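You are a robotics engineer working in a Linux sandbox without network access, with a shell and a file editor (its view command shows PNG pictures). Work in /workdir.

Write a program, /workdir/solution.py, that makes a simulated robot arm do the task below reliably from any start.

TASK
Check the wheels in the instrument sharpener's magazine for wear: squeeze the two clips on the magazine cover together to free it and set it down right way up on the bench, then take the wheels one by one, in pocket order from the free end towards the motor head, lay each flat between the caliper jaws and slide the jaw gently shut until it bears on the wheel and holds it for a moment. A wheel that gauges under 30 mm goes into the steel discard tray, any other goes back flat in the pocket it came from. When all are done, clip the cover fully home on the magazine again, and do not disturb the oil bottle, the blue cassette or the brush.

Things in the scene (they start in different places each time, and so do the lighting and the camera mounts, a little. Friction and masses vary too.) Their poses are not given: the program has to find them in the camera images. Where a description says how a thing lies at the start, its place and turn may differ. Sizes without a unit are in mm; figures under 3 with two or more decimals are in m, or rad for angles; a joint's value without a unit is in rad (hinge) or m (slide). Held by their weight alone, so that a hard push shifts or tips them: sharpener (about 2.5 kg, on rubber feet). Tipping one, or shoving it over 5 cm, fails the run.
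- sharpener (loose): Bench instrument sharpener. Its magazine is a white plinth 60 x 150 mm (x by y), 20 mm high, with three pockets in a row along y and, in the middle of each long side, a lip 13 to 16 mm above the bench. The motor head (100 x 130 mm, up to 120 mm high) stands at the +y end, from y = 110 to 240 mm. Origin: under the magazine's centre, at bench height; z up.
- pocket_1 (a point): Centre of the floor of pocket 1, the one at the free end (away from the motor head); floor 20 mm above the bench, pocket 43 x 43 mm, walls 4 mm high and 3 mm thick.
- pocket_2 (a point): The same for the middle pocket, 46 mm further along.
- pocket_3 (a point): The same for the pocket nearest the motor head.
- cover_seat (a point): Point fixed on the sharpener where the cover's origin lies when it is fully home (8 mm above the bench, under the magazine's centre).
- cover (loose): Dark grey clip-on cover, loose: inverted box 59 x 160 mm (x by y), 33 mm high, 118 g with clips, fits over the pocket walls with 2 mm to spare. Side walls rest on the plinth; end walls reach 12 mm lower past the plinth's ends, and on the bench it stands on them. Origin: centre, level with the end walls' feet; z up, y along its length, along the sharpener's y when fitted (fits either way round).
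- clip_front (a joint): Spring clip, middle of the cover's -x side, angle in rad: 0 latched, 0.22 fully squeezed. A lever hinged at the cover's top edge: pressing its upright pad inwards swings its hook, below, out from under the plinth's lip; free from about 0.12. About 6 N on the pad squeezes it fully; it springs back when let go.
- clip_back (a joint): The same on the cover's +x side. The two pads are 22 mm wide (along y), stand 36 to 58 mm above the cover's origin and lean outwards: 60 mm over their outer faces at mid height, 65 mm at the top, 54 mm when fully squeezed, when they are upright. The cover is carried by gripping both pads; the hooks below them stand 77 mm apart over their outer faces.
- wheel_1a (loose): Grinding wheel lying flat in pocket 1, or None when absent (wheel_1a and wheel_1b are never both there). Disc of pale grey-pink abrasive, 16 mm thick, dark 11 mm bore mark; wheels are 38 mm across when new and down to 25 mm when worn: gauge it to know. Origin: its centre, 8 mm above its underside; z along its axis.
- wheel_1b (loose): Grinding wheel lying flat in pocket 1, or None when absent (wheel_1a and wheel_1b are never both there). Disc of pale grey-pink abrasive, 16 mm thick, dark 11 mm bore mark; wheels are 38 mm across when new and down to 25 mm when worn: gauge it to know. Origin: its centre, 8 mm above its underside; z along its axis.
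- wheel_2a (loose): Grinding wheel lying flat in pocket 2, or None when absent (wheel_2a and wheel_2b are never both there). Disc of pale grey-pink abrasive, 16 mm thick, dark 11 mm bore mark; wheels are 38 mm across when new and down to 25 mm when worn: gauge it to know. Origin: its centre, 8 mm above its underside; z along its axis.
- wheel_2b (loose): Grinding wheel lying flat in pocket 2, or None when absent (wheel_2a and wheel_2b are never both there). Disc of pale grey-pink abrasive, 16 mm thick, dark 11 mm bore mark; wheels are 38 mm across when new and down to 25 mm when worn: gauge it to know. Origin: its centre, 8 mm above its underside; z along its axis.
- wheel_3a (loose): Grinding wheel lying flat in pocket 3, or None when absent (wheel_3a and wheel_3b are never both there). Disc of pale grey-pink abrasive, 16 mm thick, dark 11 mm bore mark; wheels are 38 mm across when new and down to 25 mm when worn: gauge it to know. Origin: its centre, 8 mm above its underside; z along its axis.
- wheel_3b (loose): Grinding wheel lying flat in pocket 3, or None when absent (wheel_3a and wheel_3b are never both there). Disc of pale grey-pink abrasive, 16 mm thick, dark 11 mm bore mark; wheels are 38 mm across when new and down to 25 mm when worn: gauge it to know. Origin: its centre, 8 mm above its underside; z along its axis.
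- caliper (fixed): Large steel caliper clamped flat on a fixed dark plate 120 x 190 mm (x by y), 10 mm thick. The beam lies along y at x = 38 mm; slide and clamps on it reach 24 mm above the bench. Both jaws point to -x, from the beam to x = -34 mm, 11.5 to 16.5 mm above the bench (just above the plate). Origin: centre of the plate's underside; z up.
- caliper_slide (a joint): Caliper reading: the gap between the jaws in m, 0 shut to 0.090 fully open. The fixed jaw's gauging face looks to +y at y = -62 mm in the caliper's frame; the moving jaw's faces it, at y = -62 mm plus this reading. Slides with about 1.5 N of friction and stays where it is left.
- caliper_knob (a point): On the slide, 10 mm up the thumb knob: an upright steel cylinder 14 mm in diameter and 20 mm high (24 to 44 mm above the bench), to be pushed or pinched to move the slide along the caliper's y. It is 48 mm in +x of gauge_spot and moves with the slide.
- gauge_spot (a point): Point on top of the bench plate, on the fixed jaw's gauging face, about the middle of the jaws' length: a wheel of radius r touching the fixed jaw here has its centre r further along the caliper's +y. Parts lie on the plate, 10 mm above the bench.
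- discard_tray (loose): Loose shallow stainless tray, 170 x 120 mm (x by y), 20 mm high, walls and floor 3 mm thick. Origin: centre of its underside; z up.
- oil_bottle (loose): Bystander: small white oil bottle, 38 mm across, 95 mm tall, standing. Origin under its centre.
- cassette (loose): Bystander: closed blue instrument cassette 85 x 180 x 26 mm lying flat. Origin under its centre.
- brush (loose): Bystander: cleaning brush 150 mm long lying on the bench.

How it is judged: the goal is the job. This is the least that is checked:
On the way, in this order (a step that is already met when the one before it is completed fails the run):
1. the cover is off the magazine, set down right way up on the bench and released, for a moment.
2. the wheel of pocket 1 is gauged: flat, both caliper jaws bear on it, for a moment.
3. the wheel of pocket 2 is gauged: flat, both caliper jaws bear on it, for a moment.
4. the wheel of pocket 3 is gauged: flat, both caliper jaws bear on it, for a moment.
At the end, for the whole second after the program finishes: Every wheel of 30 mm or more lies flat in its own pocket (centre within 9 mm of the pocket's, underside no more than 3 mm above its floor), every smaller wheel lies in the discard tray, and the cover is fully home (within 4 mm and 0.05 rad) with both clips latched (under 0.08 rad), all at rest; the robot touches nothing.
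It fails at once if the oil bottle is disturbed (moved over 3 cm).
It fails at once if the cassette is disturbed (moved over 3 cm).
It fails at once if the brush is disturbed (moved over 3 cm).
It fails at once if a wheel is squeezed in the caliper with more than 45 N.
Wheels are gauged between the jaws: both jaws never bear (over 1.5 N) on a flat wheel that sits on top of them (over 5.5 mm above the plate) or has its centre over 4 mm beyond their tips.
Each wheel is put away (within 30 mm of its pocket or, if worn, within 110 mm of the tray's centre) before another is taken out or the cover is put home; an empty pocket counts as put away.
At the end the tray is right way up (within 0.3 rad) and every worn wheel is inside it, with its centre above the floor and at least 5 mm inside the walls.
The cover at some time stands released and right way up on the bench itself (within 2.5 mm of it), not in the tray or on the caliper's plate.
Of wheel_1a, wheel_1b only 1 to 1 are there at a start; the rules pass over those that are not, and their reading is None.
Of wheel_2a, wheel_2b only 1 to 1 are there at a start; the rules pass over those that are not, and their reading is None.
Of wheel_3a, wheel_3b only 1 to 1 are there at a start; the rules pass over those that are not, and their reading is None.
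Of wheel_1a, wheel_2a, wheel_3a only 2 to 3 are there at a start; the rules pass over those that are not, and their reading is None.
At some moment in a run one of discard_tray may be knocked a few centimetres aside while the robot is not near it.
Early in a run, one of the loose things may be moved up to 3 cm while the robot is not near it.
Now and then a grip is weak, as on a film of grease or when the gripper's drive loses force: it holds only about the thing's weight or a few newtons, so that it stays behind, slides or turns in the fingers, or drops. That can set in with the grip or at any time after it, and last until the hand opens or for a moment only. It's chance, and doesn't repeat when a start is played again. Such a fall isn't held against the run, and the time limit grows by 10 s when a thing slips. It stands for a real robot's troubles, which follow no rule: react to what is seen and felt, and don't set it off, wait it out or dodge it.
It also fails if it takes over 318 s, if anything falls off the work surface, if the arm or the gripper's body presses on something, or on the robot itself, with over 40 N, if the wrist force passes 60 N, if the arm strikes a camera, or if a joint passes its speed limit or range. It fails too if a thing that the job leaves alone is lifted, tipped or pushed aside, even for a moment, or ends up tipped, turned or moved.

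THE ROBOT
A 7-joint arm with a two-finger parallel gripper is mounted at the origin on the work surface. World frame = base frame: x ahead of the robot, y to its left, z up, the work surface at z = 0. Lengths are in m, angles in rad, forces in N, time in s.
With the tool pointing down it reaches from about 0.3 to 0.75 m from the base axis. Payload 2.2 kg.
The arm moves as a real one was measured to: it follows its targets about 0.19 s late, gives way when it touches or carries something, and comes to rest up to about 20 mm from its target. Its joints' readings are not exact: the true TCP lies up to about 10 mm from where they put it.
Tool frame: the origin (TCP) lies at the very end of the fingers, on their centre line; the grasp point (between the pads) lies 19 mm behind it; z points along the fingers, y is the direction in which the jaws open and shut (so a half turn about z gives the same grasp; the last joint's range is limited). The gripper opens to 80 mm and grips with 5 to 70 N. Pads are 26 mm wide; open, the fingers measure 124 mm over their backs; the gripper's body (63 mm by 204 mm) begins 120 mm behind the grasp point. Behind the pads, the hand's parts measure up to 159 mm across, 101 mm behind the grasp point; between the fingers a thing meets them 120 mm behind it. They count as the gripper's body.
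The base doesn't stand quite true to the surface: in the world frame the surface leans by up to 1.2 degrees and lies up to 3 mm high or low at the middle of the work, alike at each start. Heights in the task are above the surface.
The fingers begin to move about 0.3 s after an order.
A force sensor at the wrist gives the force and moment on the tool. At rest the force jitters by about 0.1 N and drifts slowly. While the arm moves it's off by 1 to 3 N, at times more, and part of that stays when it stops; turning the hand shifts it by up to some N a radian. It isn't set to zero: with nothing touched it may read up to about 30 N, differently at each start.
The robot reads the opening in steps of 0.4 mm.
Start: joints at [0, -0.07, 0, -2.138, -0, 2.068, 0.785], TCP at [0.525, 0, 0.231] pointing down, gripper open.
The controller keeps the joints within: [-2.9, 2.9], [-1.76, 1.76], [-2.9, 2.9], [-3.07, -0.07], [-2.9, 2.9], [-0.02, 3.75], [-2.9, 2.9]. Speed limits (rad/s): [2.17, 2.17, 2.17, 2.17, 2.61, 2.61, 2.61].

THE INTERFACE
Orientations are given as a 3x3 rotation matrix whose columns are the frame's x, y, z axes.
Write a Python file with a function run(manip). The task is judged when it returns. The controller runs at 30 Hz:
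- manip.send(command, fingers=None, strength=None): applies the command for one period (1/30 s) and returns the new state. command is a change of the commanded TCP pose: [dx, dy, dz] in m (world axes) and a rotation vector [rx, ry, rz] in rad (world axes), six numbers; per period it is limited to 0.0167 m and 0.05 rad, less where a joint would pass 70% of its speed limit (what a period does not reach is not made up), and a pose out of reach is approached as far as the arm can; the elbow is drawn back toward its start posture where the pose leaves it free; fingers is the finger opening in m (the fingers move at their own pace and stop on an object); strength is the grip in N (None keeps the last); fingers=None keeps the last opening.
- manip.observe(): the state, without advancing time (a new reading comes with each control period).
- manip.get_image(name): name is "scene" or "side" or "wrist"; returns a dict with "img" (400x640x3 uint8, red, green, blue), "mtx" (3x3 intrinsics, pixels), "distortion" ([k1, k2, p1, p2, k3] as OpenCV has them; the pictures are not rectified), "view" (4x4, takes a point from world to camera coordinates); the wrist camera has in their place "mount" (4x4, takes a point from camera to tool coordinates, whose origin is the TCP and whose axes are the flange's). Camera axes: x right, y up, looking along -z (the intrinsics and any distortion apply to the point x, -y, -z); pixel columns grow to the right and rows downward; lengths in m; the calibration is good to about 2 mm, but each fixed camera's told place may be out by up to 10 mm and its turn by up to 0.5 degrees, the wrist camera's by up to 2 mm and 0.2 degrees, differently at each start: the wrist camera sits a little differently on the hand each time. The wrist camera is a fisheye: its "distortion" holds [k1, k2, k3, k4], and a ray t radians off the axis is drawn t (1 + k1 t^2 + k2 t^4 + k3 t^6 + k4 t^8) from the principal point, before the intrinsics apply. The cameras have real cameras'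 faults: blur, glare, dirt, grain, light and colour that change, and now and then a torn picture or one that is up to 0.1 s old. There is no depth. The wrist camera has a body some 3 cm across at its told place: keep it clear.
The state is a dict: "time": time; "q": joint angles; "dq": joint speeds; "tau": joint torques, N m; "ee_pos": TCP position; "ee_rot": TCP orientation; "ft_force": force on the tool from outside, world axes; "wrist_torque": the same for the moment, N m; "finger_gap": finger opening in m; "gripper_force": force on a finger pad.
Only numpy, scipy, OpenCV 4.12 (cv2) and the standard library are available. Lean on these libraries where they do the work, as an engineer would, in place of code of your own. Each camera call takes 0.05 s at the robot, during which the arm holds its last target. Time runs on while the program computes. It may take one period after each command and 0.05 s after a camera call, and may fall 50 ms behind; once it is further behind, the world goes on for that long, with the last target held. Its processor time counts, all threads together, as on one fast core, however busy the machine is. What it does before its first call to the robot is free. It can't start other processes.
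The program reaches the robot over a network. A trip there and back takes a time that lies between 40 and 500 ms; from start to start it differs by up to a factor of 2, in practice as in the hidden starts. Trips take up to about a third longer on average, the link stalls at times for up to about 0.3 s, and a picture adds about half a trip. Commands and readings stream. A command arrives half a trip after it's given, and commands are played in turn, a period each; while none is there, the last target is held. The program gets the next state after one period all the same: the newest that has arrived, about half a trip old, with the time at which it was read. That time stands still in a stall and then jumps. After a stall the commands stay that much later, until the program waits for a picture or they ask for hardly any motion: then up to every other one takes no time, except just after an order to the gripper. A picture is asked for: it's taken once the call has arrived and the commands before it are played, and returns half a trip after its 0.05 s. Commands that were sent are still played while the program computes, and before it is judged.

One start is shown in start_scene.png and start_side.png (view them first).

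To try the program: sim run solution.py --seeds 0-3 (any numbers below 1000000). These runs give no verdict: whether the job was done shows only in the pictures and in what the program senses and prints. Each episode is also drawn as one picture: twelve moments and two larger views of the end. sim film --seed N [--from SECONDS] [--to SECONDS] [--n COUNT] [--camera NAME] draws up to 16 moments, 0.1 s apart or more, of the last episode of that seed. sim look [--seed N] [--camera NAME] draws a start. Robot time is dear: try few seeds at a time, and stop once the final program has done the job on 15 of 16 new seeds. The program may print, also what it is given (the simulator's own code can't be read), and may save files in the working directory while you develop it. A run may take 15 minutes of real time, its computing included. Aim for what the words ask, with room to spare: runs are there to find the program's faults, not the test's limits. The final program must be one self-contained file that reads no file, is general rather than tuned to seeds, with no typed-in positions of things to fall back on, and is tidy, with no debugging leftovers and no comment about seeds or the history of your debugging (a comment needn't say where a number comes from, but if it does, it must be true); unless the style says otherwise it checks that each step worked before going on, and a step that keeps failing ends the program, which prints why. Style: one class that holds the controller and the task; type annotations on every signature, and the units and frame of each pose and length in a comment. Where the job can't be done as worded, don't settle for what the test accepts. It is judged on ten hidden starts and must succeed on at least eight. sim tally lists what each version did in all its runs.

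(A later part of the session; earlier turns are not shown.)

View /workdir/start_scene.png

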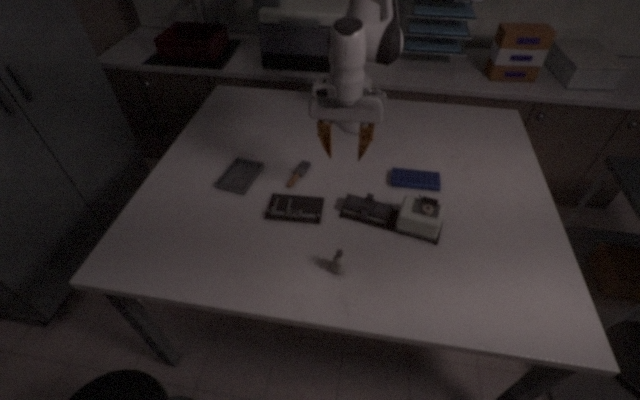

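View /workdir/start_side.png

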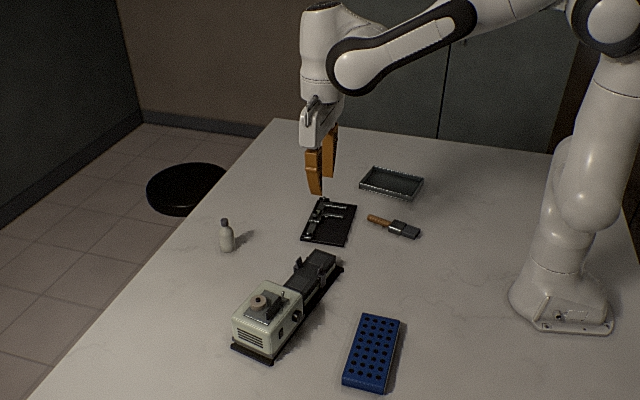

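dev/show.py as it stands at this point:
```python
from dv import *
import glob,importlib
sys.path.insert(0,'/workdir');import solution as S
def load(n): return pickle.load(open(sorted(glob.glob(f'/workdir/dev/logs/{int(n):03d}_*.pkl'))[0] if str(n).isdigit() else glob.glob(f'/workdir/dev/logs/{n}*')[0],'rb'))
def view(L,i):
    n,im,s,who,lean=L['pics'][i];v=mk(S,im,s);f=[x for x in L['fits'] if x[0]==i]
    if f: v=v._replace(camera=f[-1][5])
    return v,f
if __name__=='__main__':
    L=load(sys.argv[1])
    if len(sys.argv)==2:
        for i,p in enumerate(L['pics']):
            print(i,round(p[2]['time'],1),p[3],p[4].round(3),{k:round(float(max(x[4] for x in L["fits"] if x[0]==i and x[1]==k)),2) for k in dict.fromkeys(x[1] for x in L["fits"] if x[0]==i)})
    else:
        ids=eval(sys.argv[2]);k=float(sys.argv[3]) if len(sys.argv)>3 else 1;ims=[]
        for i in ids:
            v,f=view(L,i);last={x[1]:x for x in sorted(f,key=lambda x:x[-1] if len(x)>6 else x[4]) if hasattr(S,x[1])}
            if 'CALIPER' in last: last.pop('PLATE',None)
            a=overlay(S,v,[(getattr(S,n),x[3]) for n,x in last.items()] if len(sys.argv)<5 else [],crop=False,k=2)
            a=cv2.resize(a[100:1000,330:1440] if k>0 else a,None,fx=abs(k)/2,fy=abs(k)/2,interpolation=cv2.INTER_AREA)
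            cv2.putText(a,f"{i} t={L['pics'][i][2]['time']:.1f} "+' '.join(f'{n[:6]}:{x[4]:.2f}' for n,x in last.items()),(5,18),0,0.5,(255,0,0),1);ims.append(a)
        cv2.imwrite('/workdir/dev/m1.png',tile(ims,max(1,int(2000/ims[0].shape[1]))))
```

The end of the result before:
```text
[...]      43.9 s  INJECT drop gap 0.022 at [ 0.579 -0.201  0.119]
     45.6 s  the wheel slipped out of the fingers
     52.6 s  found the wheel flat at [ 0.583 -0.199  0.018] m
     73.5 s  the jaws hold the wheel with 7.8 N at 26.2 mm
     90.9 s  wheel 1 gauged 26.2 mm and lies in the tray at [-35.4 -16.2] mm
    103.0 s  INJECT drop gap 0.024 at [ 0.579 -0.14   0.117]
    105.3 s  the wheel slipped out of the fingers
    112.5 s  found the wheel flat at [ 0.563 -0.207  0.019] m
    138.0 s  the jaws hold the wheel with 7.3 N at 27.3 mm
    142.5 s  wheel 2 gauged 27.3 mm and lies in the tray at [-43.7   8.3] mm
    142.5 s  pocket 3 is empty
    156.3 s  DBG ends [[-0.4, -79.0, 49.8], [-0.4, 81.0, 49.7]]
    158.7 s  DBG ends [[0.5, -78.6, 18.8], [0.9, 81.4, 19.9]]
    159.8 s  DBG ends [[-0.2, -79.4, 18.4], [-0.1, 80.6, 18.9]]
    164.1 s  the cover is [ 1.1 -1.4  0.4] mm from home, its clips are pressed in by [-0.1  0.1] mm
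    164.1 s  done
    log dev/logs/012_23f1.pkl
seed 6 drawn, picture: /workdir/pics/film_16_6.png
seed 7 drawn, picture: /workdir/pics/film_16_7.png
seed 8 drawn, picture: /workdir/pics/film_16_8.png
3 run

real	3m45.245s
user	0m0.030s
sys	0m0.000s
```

```bash
cd /workdir/dev; ls -la logs; python3 show.py 12 | cut -c1-130 | head -8; python3 t8.py 12 11; cp m1.png m2.png; python3 - <<'E'
from show import *
L=load(12);ims=[]
for i,p in enumerate(L['pics']):
    if p[3].startswith('survey'): ims.append(cv2.resize(overlay(S,mk(S,*p[1:3]),[],crop=False,k=1),None,fx=.7,fy=.7))
cv2.imwrite('m1.png',tile(ims,3))
E
```

View /workdir/dev/m1.png

View /workdir/pics/film_16_6.png

View /workdir/dev/m2.png

```text
total 454468
drwxr-xr-x 2 agent agent     4096 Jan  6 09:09 .
drwxr-xr-x 3 agent agent     4096 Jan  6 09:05 ..
-rw-r--r-- 1 agent agent  8325408 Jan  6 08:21 000_32ab.pkl
-rw-r--r-- 1 agent agent 14210463 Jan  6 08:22 001_32ab.pkl
-rw-r--r-- 1 agent agent 53190469 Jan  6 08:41 002_32ab.pkl
-rw-r--r-- 1 agent agent 10511665 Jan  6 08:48 003_279f.pkl
-rw-r--r-- 1 agent agent 44534731 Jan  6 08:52 004_279f.pkl
-rw-r--r-- 1 agent agent 22826850 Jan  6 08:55 005_8f4c.pkl
-rw-r--r-- 1 agent agent 53348770 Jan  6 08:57 006_4a09.pkl
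-rw-r--r-- 1 agent agent 46804155 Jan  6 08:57 007_eda7.pkl
-rw-r--r-- 1 agent agent  5548170 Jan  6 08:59 008_faa1.pkl
-rw-r--r-- 1 agent agent 35617616 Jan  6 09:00 009_4a09.pkl
-rw-r--r-- 1 agent agent 39775618 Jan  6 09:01 010_8f4c.pkl
-rw-r--r-- 1 agent agent 18853072 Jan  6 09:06 011_faa1.pkl
-rw-r--r-- 1 agent agent 44695366 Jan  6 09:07 012_23f1.pkl
-rw-r--r-- 1 agent agent 67108864 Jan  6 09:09 013_c29a.pkl
0 0.1 _init<run<run<main [0. 0.] {}
1 2.5 survey<do_job<run<run [0. 0.] {}
2 4.7 survey<do_job<run<run [0. 0.] {}
3 6.8 survey<do_job<run<run [0. 0.] {}
4 9.4 survey<do_job<run<run [0. 0.] {}
5 9.5 survey<do_job<run<run [0. 0.] {}
6 9.6 survey<do_job<run<run [0. 0.] {'TRAY': 0.57}
7 12.8 locate<do_job<run<run [0. 0.] {'PLATE': 0.86}
12 caliper [([0.35, 0.29, 0.32], 0.3), ([0.61, -0.17, -0.16], 0.45), ([0.59, -0.19, -0.16], 0.58), ([0.58, -0.19, -0.16], 0.66)]
12 sharpener [([0.34, 0.28, 0.32], 0.43), ([0.6, 0.06, 0.16], 0.62), ([0.59, 0.06, 0.16], 0.67), ([0.59, -0.03, 0.08], 0.4)]
12 tray [([0.33, 0.29, -1.25], 0.46), ([0.35, 0.28, -1.25], 0.57), ([0.61, -0.09, 1.47], 0.36), ([0.59, -0.09, 1.55], 0.42)]
[0.4379 0.0308 0.     0.     0.     0.16   0.    ] True [-160.   -8.    0.] 0.2548890279999998
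11 caliper [([0.47, -0.06, 0.16], 0.58), ([0.48, -0.06, 0.16], 0.69), ([0.47, -0.06, 0.16], 0.56), ([0.45, -0.06, 0.16], 0.65)]
11 sharpener [([0.41, 0.28, 0.08], 0.44), ([0.41, 0.28, 0.08], 0.39), ([0.64, 0.05, -0.08], 0.54), ([0.62, 0.01, -0.08], 0.39)]
11 tray [([0.4, 0.28, -1.57], 0.43), ([0.42, 0.28, -1.49], 0.46), ([0.61, -0.28, -1.17], 0.33), ([0.59, -0.25, -1.17], 0.58)]
[ 0.5535  0.4304  0.      0.      0.     -0.08    0.    ] False [-116.  368.    0.] 0.24082756200000022
```

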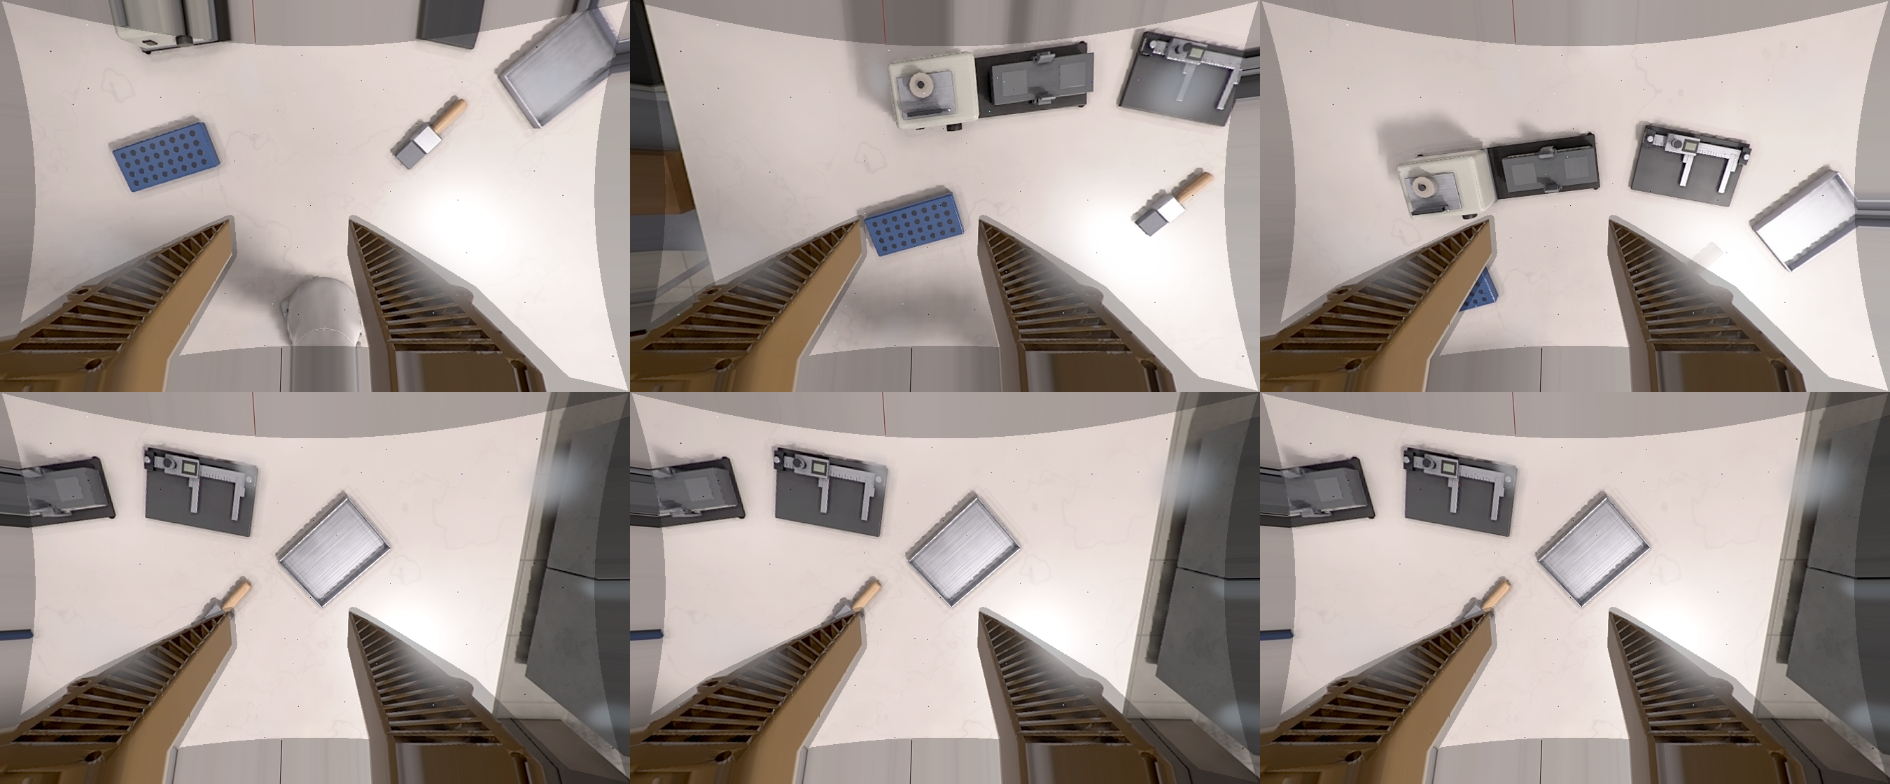

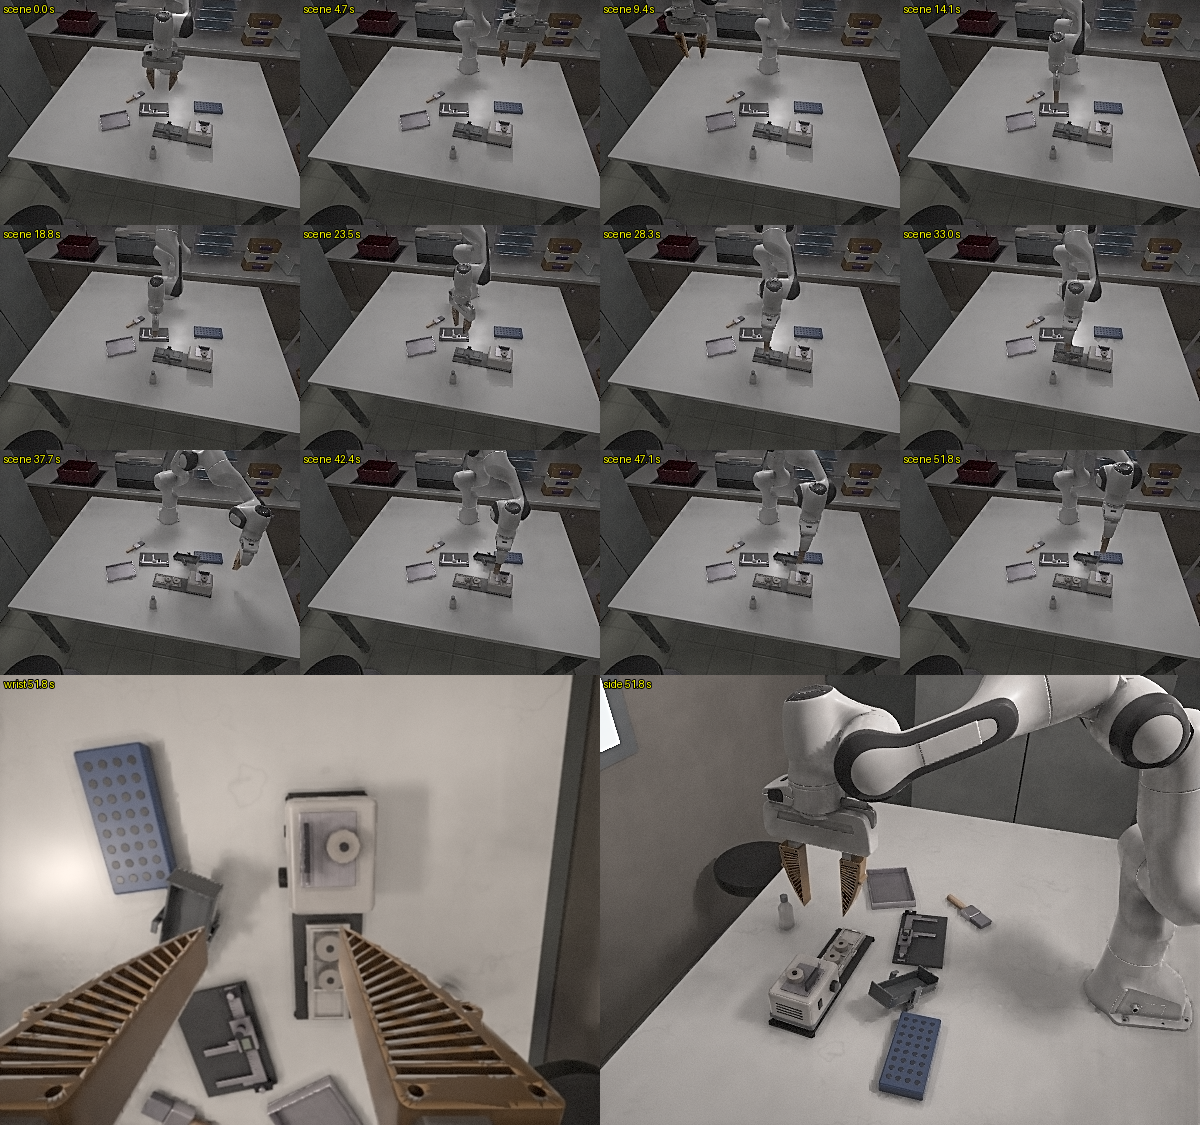

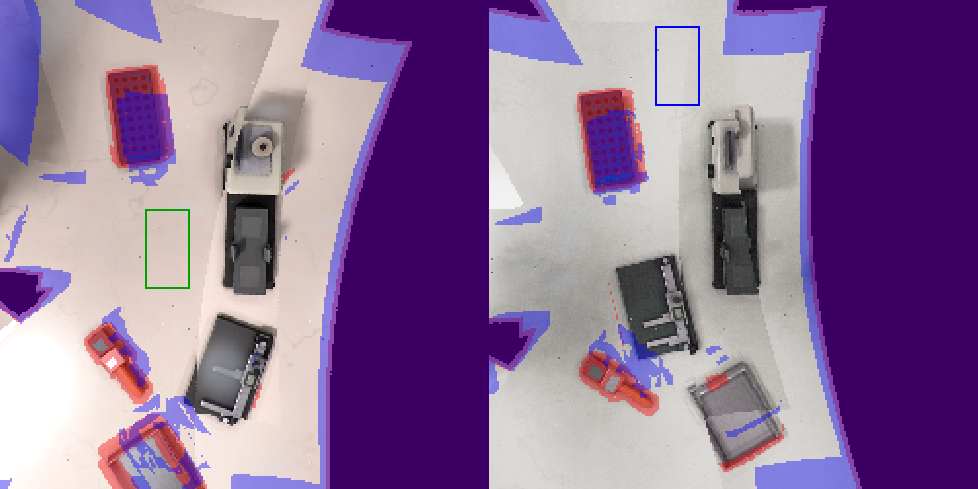

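```bash
cd /workdir/dev; rm logs/013_c29a.pkl; touch logs/013_none; cat > t14.py <<'E'
from show import *
MM=1e-3
def survey_views(L):
    ids=[i for i,p in enumerate(L['pics']) if p[3].startswith('survey')]
    ids=[i for i in ids if i+1 not in ids or np.linalg.norm(L['pics'][i][2]['ee_pos']-L['pics'][i+1][2]['ee_pos'])>0.05]
    return [mk(S,*L['pics'][i][1:3]) for i in ids]
truth={2:(0.435,-0.456,-1.49),3:(0.534,-0.367,0.03),7:(0.425,-0.42,0.51),6:(0.475,-0.49,-1.57),5:(0.405,-0.34,0.75),8:(0.594,-0.282,-1.17),12:(0.46,-0.385,-0.85)}
CASS=S.drawing([S.frame(-90,90,-42.5,42.5,26,-1)],[[-90,90,-42.5,42.5,0,26,0]])
cases=[]
for n,t in truth.items():
    L=load(n);views=survey_views(L)
    for name,shape,turn in (("caliper",S.PLATE,1.2),("sharpener",S.CLOSED_SHARPENER,1.2),("cass",CASS,np.pi/2)):
        found=[S.search(v,shape,S.level_pose(v.camera[:3,3]*(1,1,0)-(0.07,0,0)),(0.22,0.4),np.arange(-turn,turn,0.08),0.005) for v in views]
        f=max(found,key=lambda f:f.score);print(n,name,f.pose[[0,1,5]].round(2),round(f.score,2),end=' | ')
        for v in views:S.hide_thing(v,shape,f.pose)
    print();cases.append((n,views,t))
pickle.dump([(n,[tuple(v) for v in vs],t) for n,vs,t in cases],open('/tmp/cases.pkl','wb'))
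E
python3 t14.py; cat > t15.py <<'E'
from show import *
cases=[(n,[S.View(*v) for v in vs],t) for n,vs,t in pickle.load(open('/tmp/cases.pkl','rb'))]
F=lambda d,z,s:S.frame(-85-d,85+d,-60-d,60+d,z,s)
M={'mid-':[F(-1.5,20,-1)],'out-':[F(1,20,-1)],'out10-':[F(2,10,-1)],'mid0':[F(-1.5,20,0)],'out0':[F(1,20,0)],'two0':[F(1,20,0),F(-3,3,0)],'o-i0':[F(1,20,-1),F(-3,3,0)]}
for step,dt in((0.005,0.08),(0.003,0.05)):
  for k,e in M.items():
    sh=S.drawing(e);row=[]
    for n,views,t in cases:
        tr=max(S.search(v,sh,S.level_pose(np.array([t[0],t[1],0]),t[2]+0.02),(0.03,0.03),np.arange(-3,4)*dt,step).score for v in views)
        fa=max(S.search(v,sh,S.level_pose(v.camera[:3,3]*(1,1,0)-(0.07,0,0)),(0.22,0.4),np.arange(-np.pi/2,np.pi/2,0.1),step,[(np.array(t),0.13)]).score for v in views)
        row.append(f'{tr:.2f}/{fa:.2f}')
    print(step,k.ljust(7),*row,flush=True)
E
python3 t15.py
```

```bash
cd /workdir; sim film --seed 7 --from 233 --to 263 --n 16 --camera wrist
```

```text
2 caliper [ 0.52 -0.16  0.08] 0.67 | 2 sharpener [0.63 0.21 0.08] 0.61 | 2 cass [0.35 0.29 1.55] 0.56 | 
3 caliper [ 0.45 -0.06  0.16] 0.69 | 3 sharpener [ 0.62  0.03 -0.16] 0.61 | 3 cass [0.35 0.26 1.31] 0.62 | 
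7 caliper [ 0.51 -0.07  0.08] 0.69 | 7 sharpener [0.64 0.13 0.  ] 0.66 | 7 cass [0.35 0.25 1.55] 0.7 | 
6 caliper [ 0.58 -0.05  0.  ] 0.71 | 6 sharpener [ 0.6   0.21 -0.16] 0.66 | 6 cass [0.38 0.26 1.23] 0.7 | 
5 caliper [ 0.67 -0.17 -0.16] 0.69 | 5 sharpener [ 0.63  0.09 -0.08] 0.65 | 5 cass [ 0.4   0.26 -1.25] 0.64 | 
8 caliper [ 0.47 -0.06  0.16] 0.69 | 8 sharpener [ 0.64  0.05 -0.08] 0.63 | 8 cass [ 0.4   0.28 -1.49] 0.71 | 
12 caliper [ 0.58 -0.19 -0.16] 0.66 | 12 sharpener [0.59 0.06 0.16] 0.67 | 12 cass [ 0.34  0.27 -1.25] 0.74 | 
0.005 mid-    0.53/0.27 0.60/0.28 0.63/0.31 0.65/0.30 0.67/0.25 0.58/0.26 0.38/0.35
0.005 out-    0.53/0.28 0.59/0.26 0.65/0.31 0.64/0.29 0.65/0.27 0.58/0.25 0.37/0.34
0.005 out10-  0.51/0.26 0.54/0.27 0.66/0.31 0.58/0.30 0.62/0.26 0.56/0.25 0.28/0.34
0.005 mid0    0.53/0.33 0.65/0.29 0.63/0.31 0.68/0.30 0.72/0.35 0.60/0.26 0.62/0.35
0.005 out0    0.53/0.34 0.63/0.30 0.65/0.31 0.66/0.29 0.71/0.34 0.59/0.28 0.61/0.34
0.005 two0    0.50/0.32 0.57/0.29 0.63/0.28 0.60/0.28 0.66/0.33 0.54/0.26 0.61/0.35
0.005 o-i0    0.50/0.26 0.52/0.24 0.59/0.28 0.56/0.28 0.61/0.26 0.54/0.24 0.49/0.35
0.003 mid-    0.49/0.26 0.63/0.27 0.52/0.30 0.64/0.30 0.66/0.26 0.55/0.24 0.33/0.34
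0.003 out-    0.48/0.29 0.60/0.25 0.63/0.29 0.62/0.29 0.66/0.25 0.53/0.24 0.40/0.34
0.003 out10-  0.49/0.29 0.61/0.25 0.64/0.30 0.67/0.29 0.68/0.25 0.59/0.23 0.46/0.34
0.003 mid0    0.53/0.29 0.64/0.27 0.66/0.30 0.64/0.30 0.70/0.31 0.58/0.25 0.63/0.34
0.003 out0    0.48/0.31 0.60/0.26 0.63/0.29 0.63/0.30 0.70/0.30 0.57/0.27 0.53/0.34
0.003 two0    0.47/0.28 0.57/0.25 0.59/0.26 0.58/0.28 0.64/0.29 0.52/0.24 0.53/0.34
0.003 o-i0    0.47/0.25 0.56/0.20 0.59/0.26 0.58/0.28 0.62/0.24 0.52/0.21 0.45/0.34
```

```text
picture: /workdir/pics/part_1_7.png
```

View /workdir/pics/part_1_7.png

```bash
cd /workdir/dev; cat > t16.py <<'E'
from show import *
for sg in (-1,0):
  sh=S.drawing([S.frame(-83.5,83.5,-58.5,58.5,20,sg)]);row=[]
  for n,t in {2:(0.46,-0.44,-1.49),4:(0.534,-0.367,0.03),7:(0.425,-0.42,0.51),6:(0.475,-0.49,-1.57),9:(0.475,-0.49,-1.57)}.items():
    L=load(n)
    for i,p in enumerate(L['pics']):
        if not(p[3].startswith('locate_tray') or (n==2 and 18<=i<=22)):continue
        v=mk(S,*p[1:3]);g=S.level_pose(np.array([t[0],t[1],0]),t[2])
        f=S.search(v,sh,g,(0.09,0.09),np.arange(-0.5,0.51,0.04),0.003);f2=S.search(v,sh,g,(0.09,0.09),np.arange(-0.5,0.51,0.04),0.003,[(f.pose,0.018)])
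        row.append(f'{n}/{i} {f.score:.2f}/{f2.score:.2f} {f.pose[0]:.3f},{f.pose[1]:.3f}')
  print(sg,*row,sep='\n  ')
E
python3 t16.py > /tmp/o; pr -2 -t -w 120 /tmp/o
```

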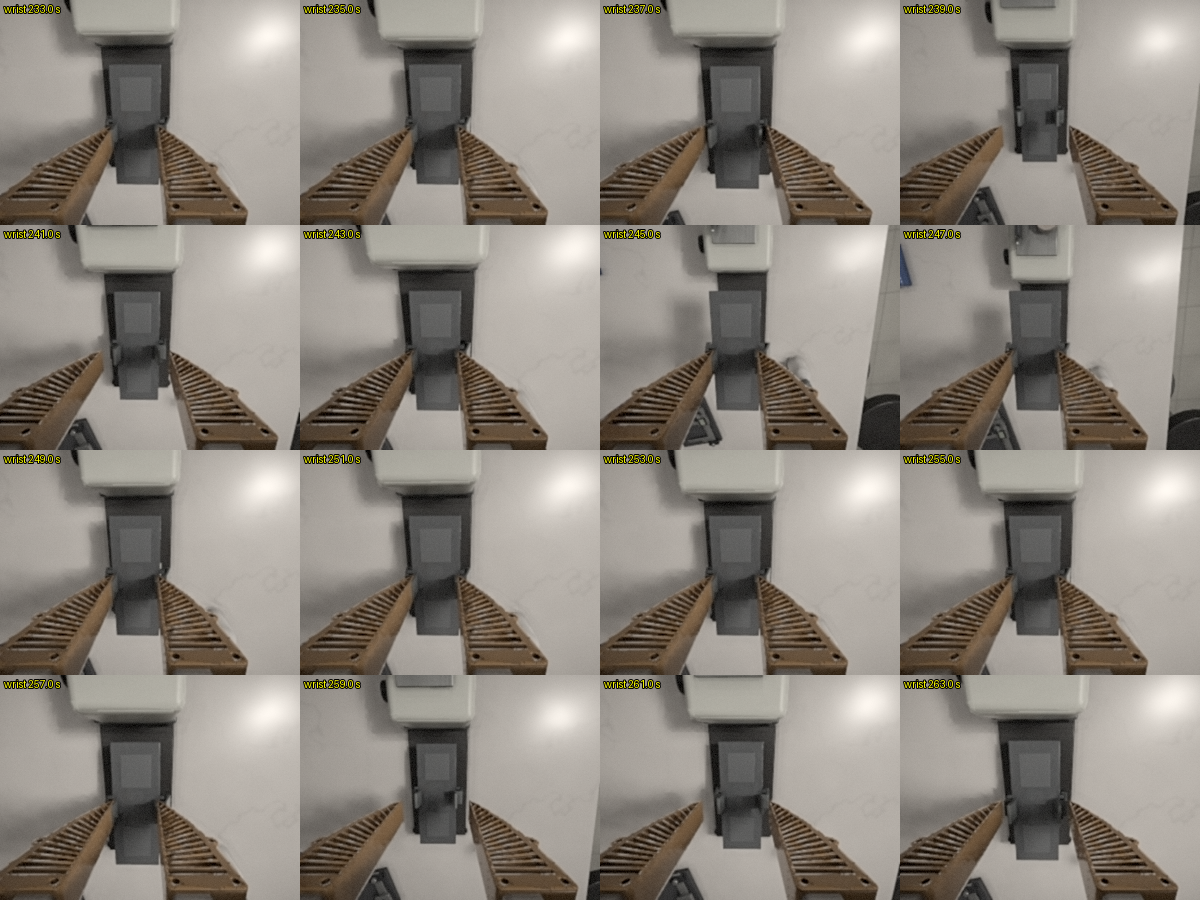

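```text
-1							    0
  2/18 0.51/0.31 0.410,-0.489				      2/18 0.54/0.44 0.410,-0.489
  2/19 0.50/0.31 0.410,-0.489				      2/19 0.53/0.44 0.410,-0.489
  2/20 0.52/0.32 0.410,-0.489				      2/20 0.55/0.48 0.410,-0.489
  2/21 0.59/0.36 0.407,-0.492				      2/21 0.59/0.46 0.407,-0.492
  2/22 0.48/0.29 0.407,-0.489				      2/22 0.48/0.38 0.407,-0.489
  4/23 0.51/0.25 0.574,-0.384				      4/23 0.52/0.51 0.574,-0.399
  4/24 0.50/0.24 0.574,-0.384				      4/24 0.52/0.51 0.574,-0.399
  4/25 0.39/0.31 0.574,-0.384				      4/25 0.47/0.46 0.574,-0.402
  7/43 0.44/0.26 0.386,-0.424				      7/43 0.46/0.46 0.377,-0.433
  7/44 0.44/0.26 0.386,-0.424				      7/44 0.46/0.46 0.377,-0.433
  7/45 0.43/0.25 0.386,-0.424				      7/45 0.46/0.46 0.377,-0.433
  7/46 0.42/0.30 0.386,-0.424				      7/46 0.48/0.47 0.376,-0.430
  6/21 0.36/0.22 0.472,-0.490				      6/21 0.36/0.29 0.472,-0.490
  6/22 0.35/0.20 0.478,-0.490				      6/22 0.36/0.25 0.478,-0.490
  6/23 0.35/0.21 0.472,-0.490				      6/23 0.36/0.26 0.478,-0.490
  6/24 0.39/0.23 0.478,-0.490				      6/24 0.39/0.27 0.478,-0.490
  6/25 0.38/0.27 0.472,-0.493				      6/25 0.39/0.34 0.484,-0.493
  6/26 0.39/0.25 0.481,-0.490				      6/26 0.39/0.28 0.481,-0.490
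  6/27 0.41/0.24 0.472,-0.490				      6/27 0.41/0.36 0.472,-0.490
  9/25 0.56/0.32 0.475,-0.484				      9/25 0.56/0.48 0.475,-0.484
  9/26 0.55/0.33 0.478,-0.484				      9/26 0.55/0.39 0.478,-0.484
  9/27 0.56/0.32 0.478,-0.484				      9/27 0.56/0.40 0.478,-0.484
```

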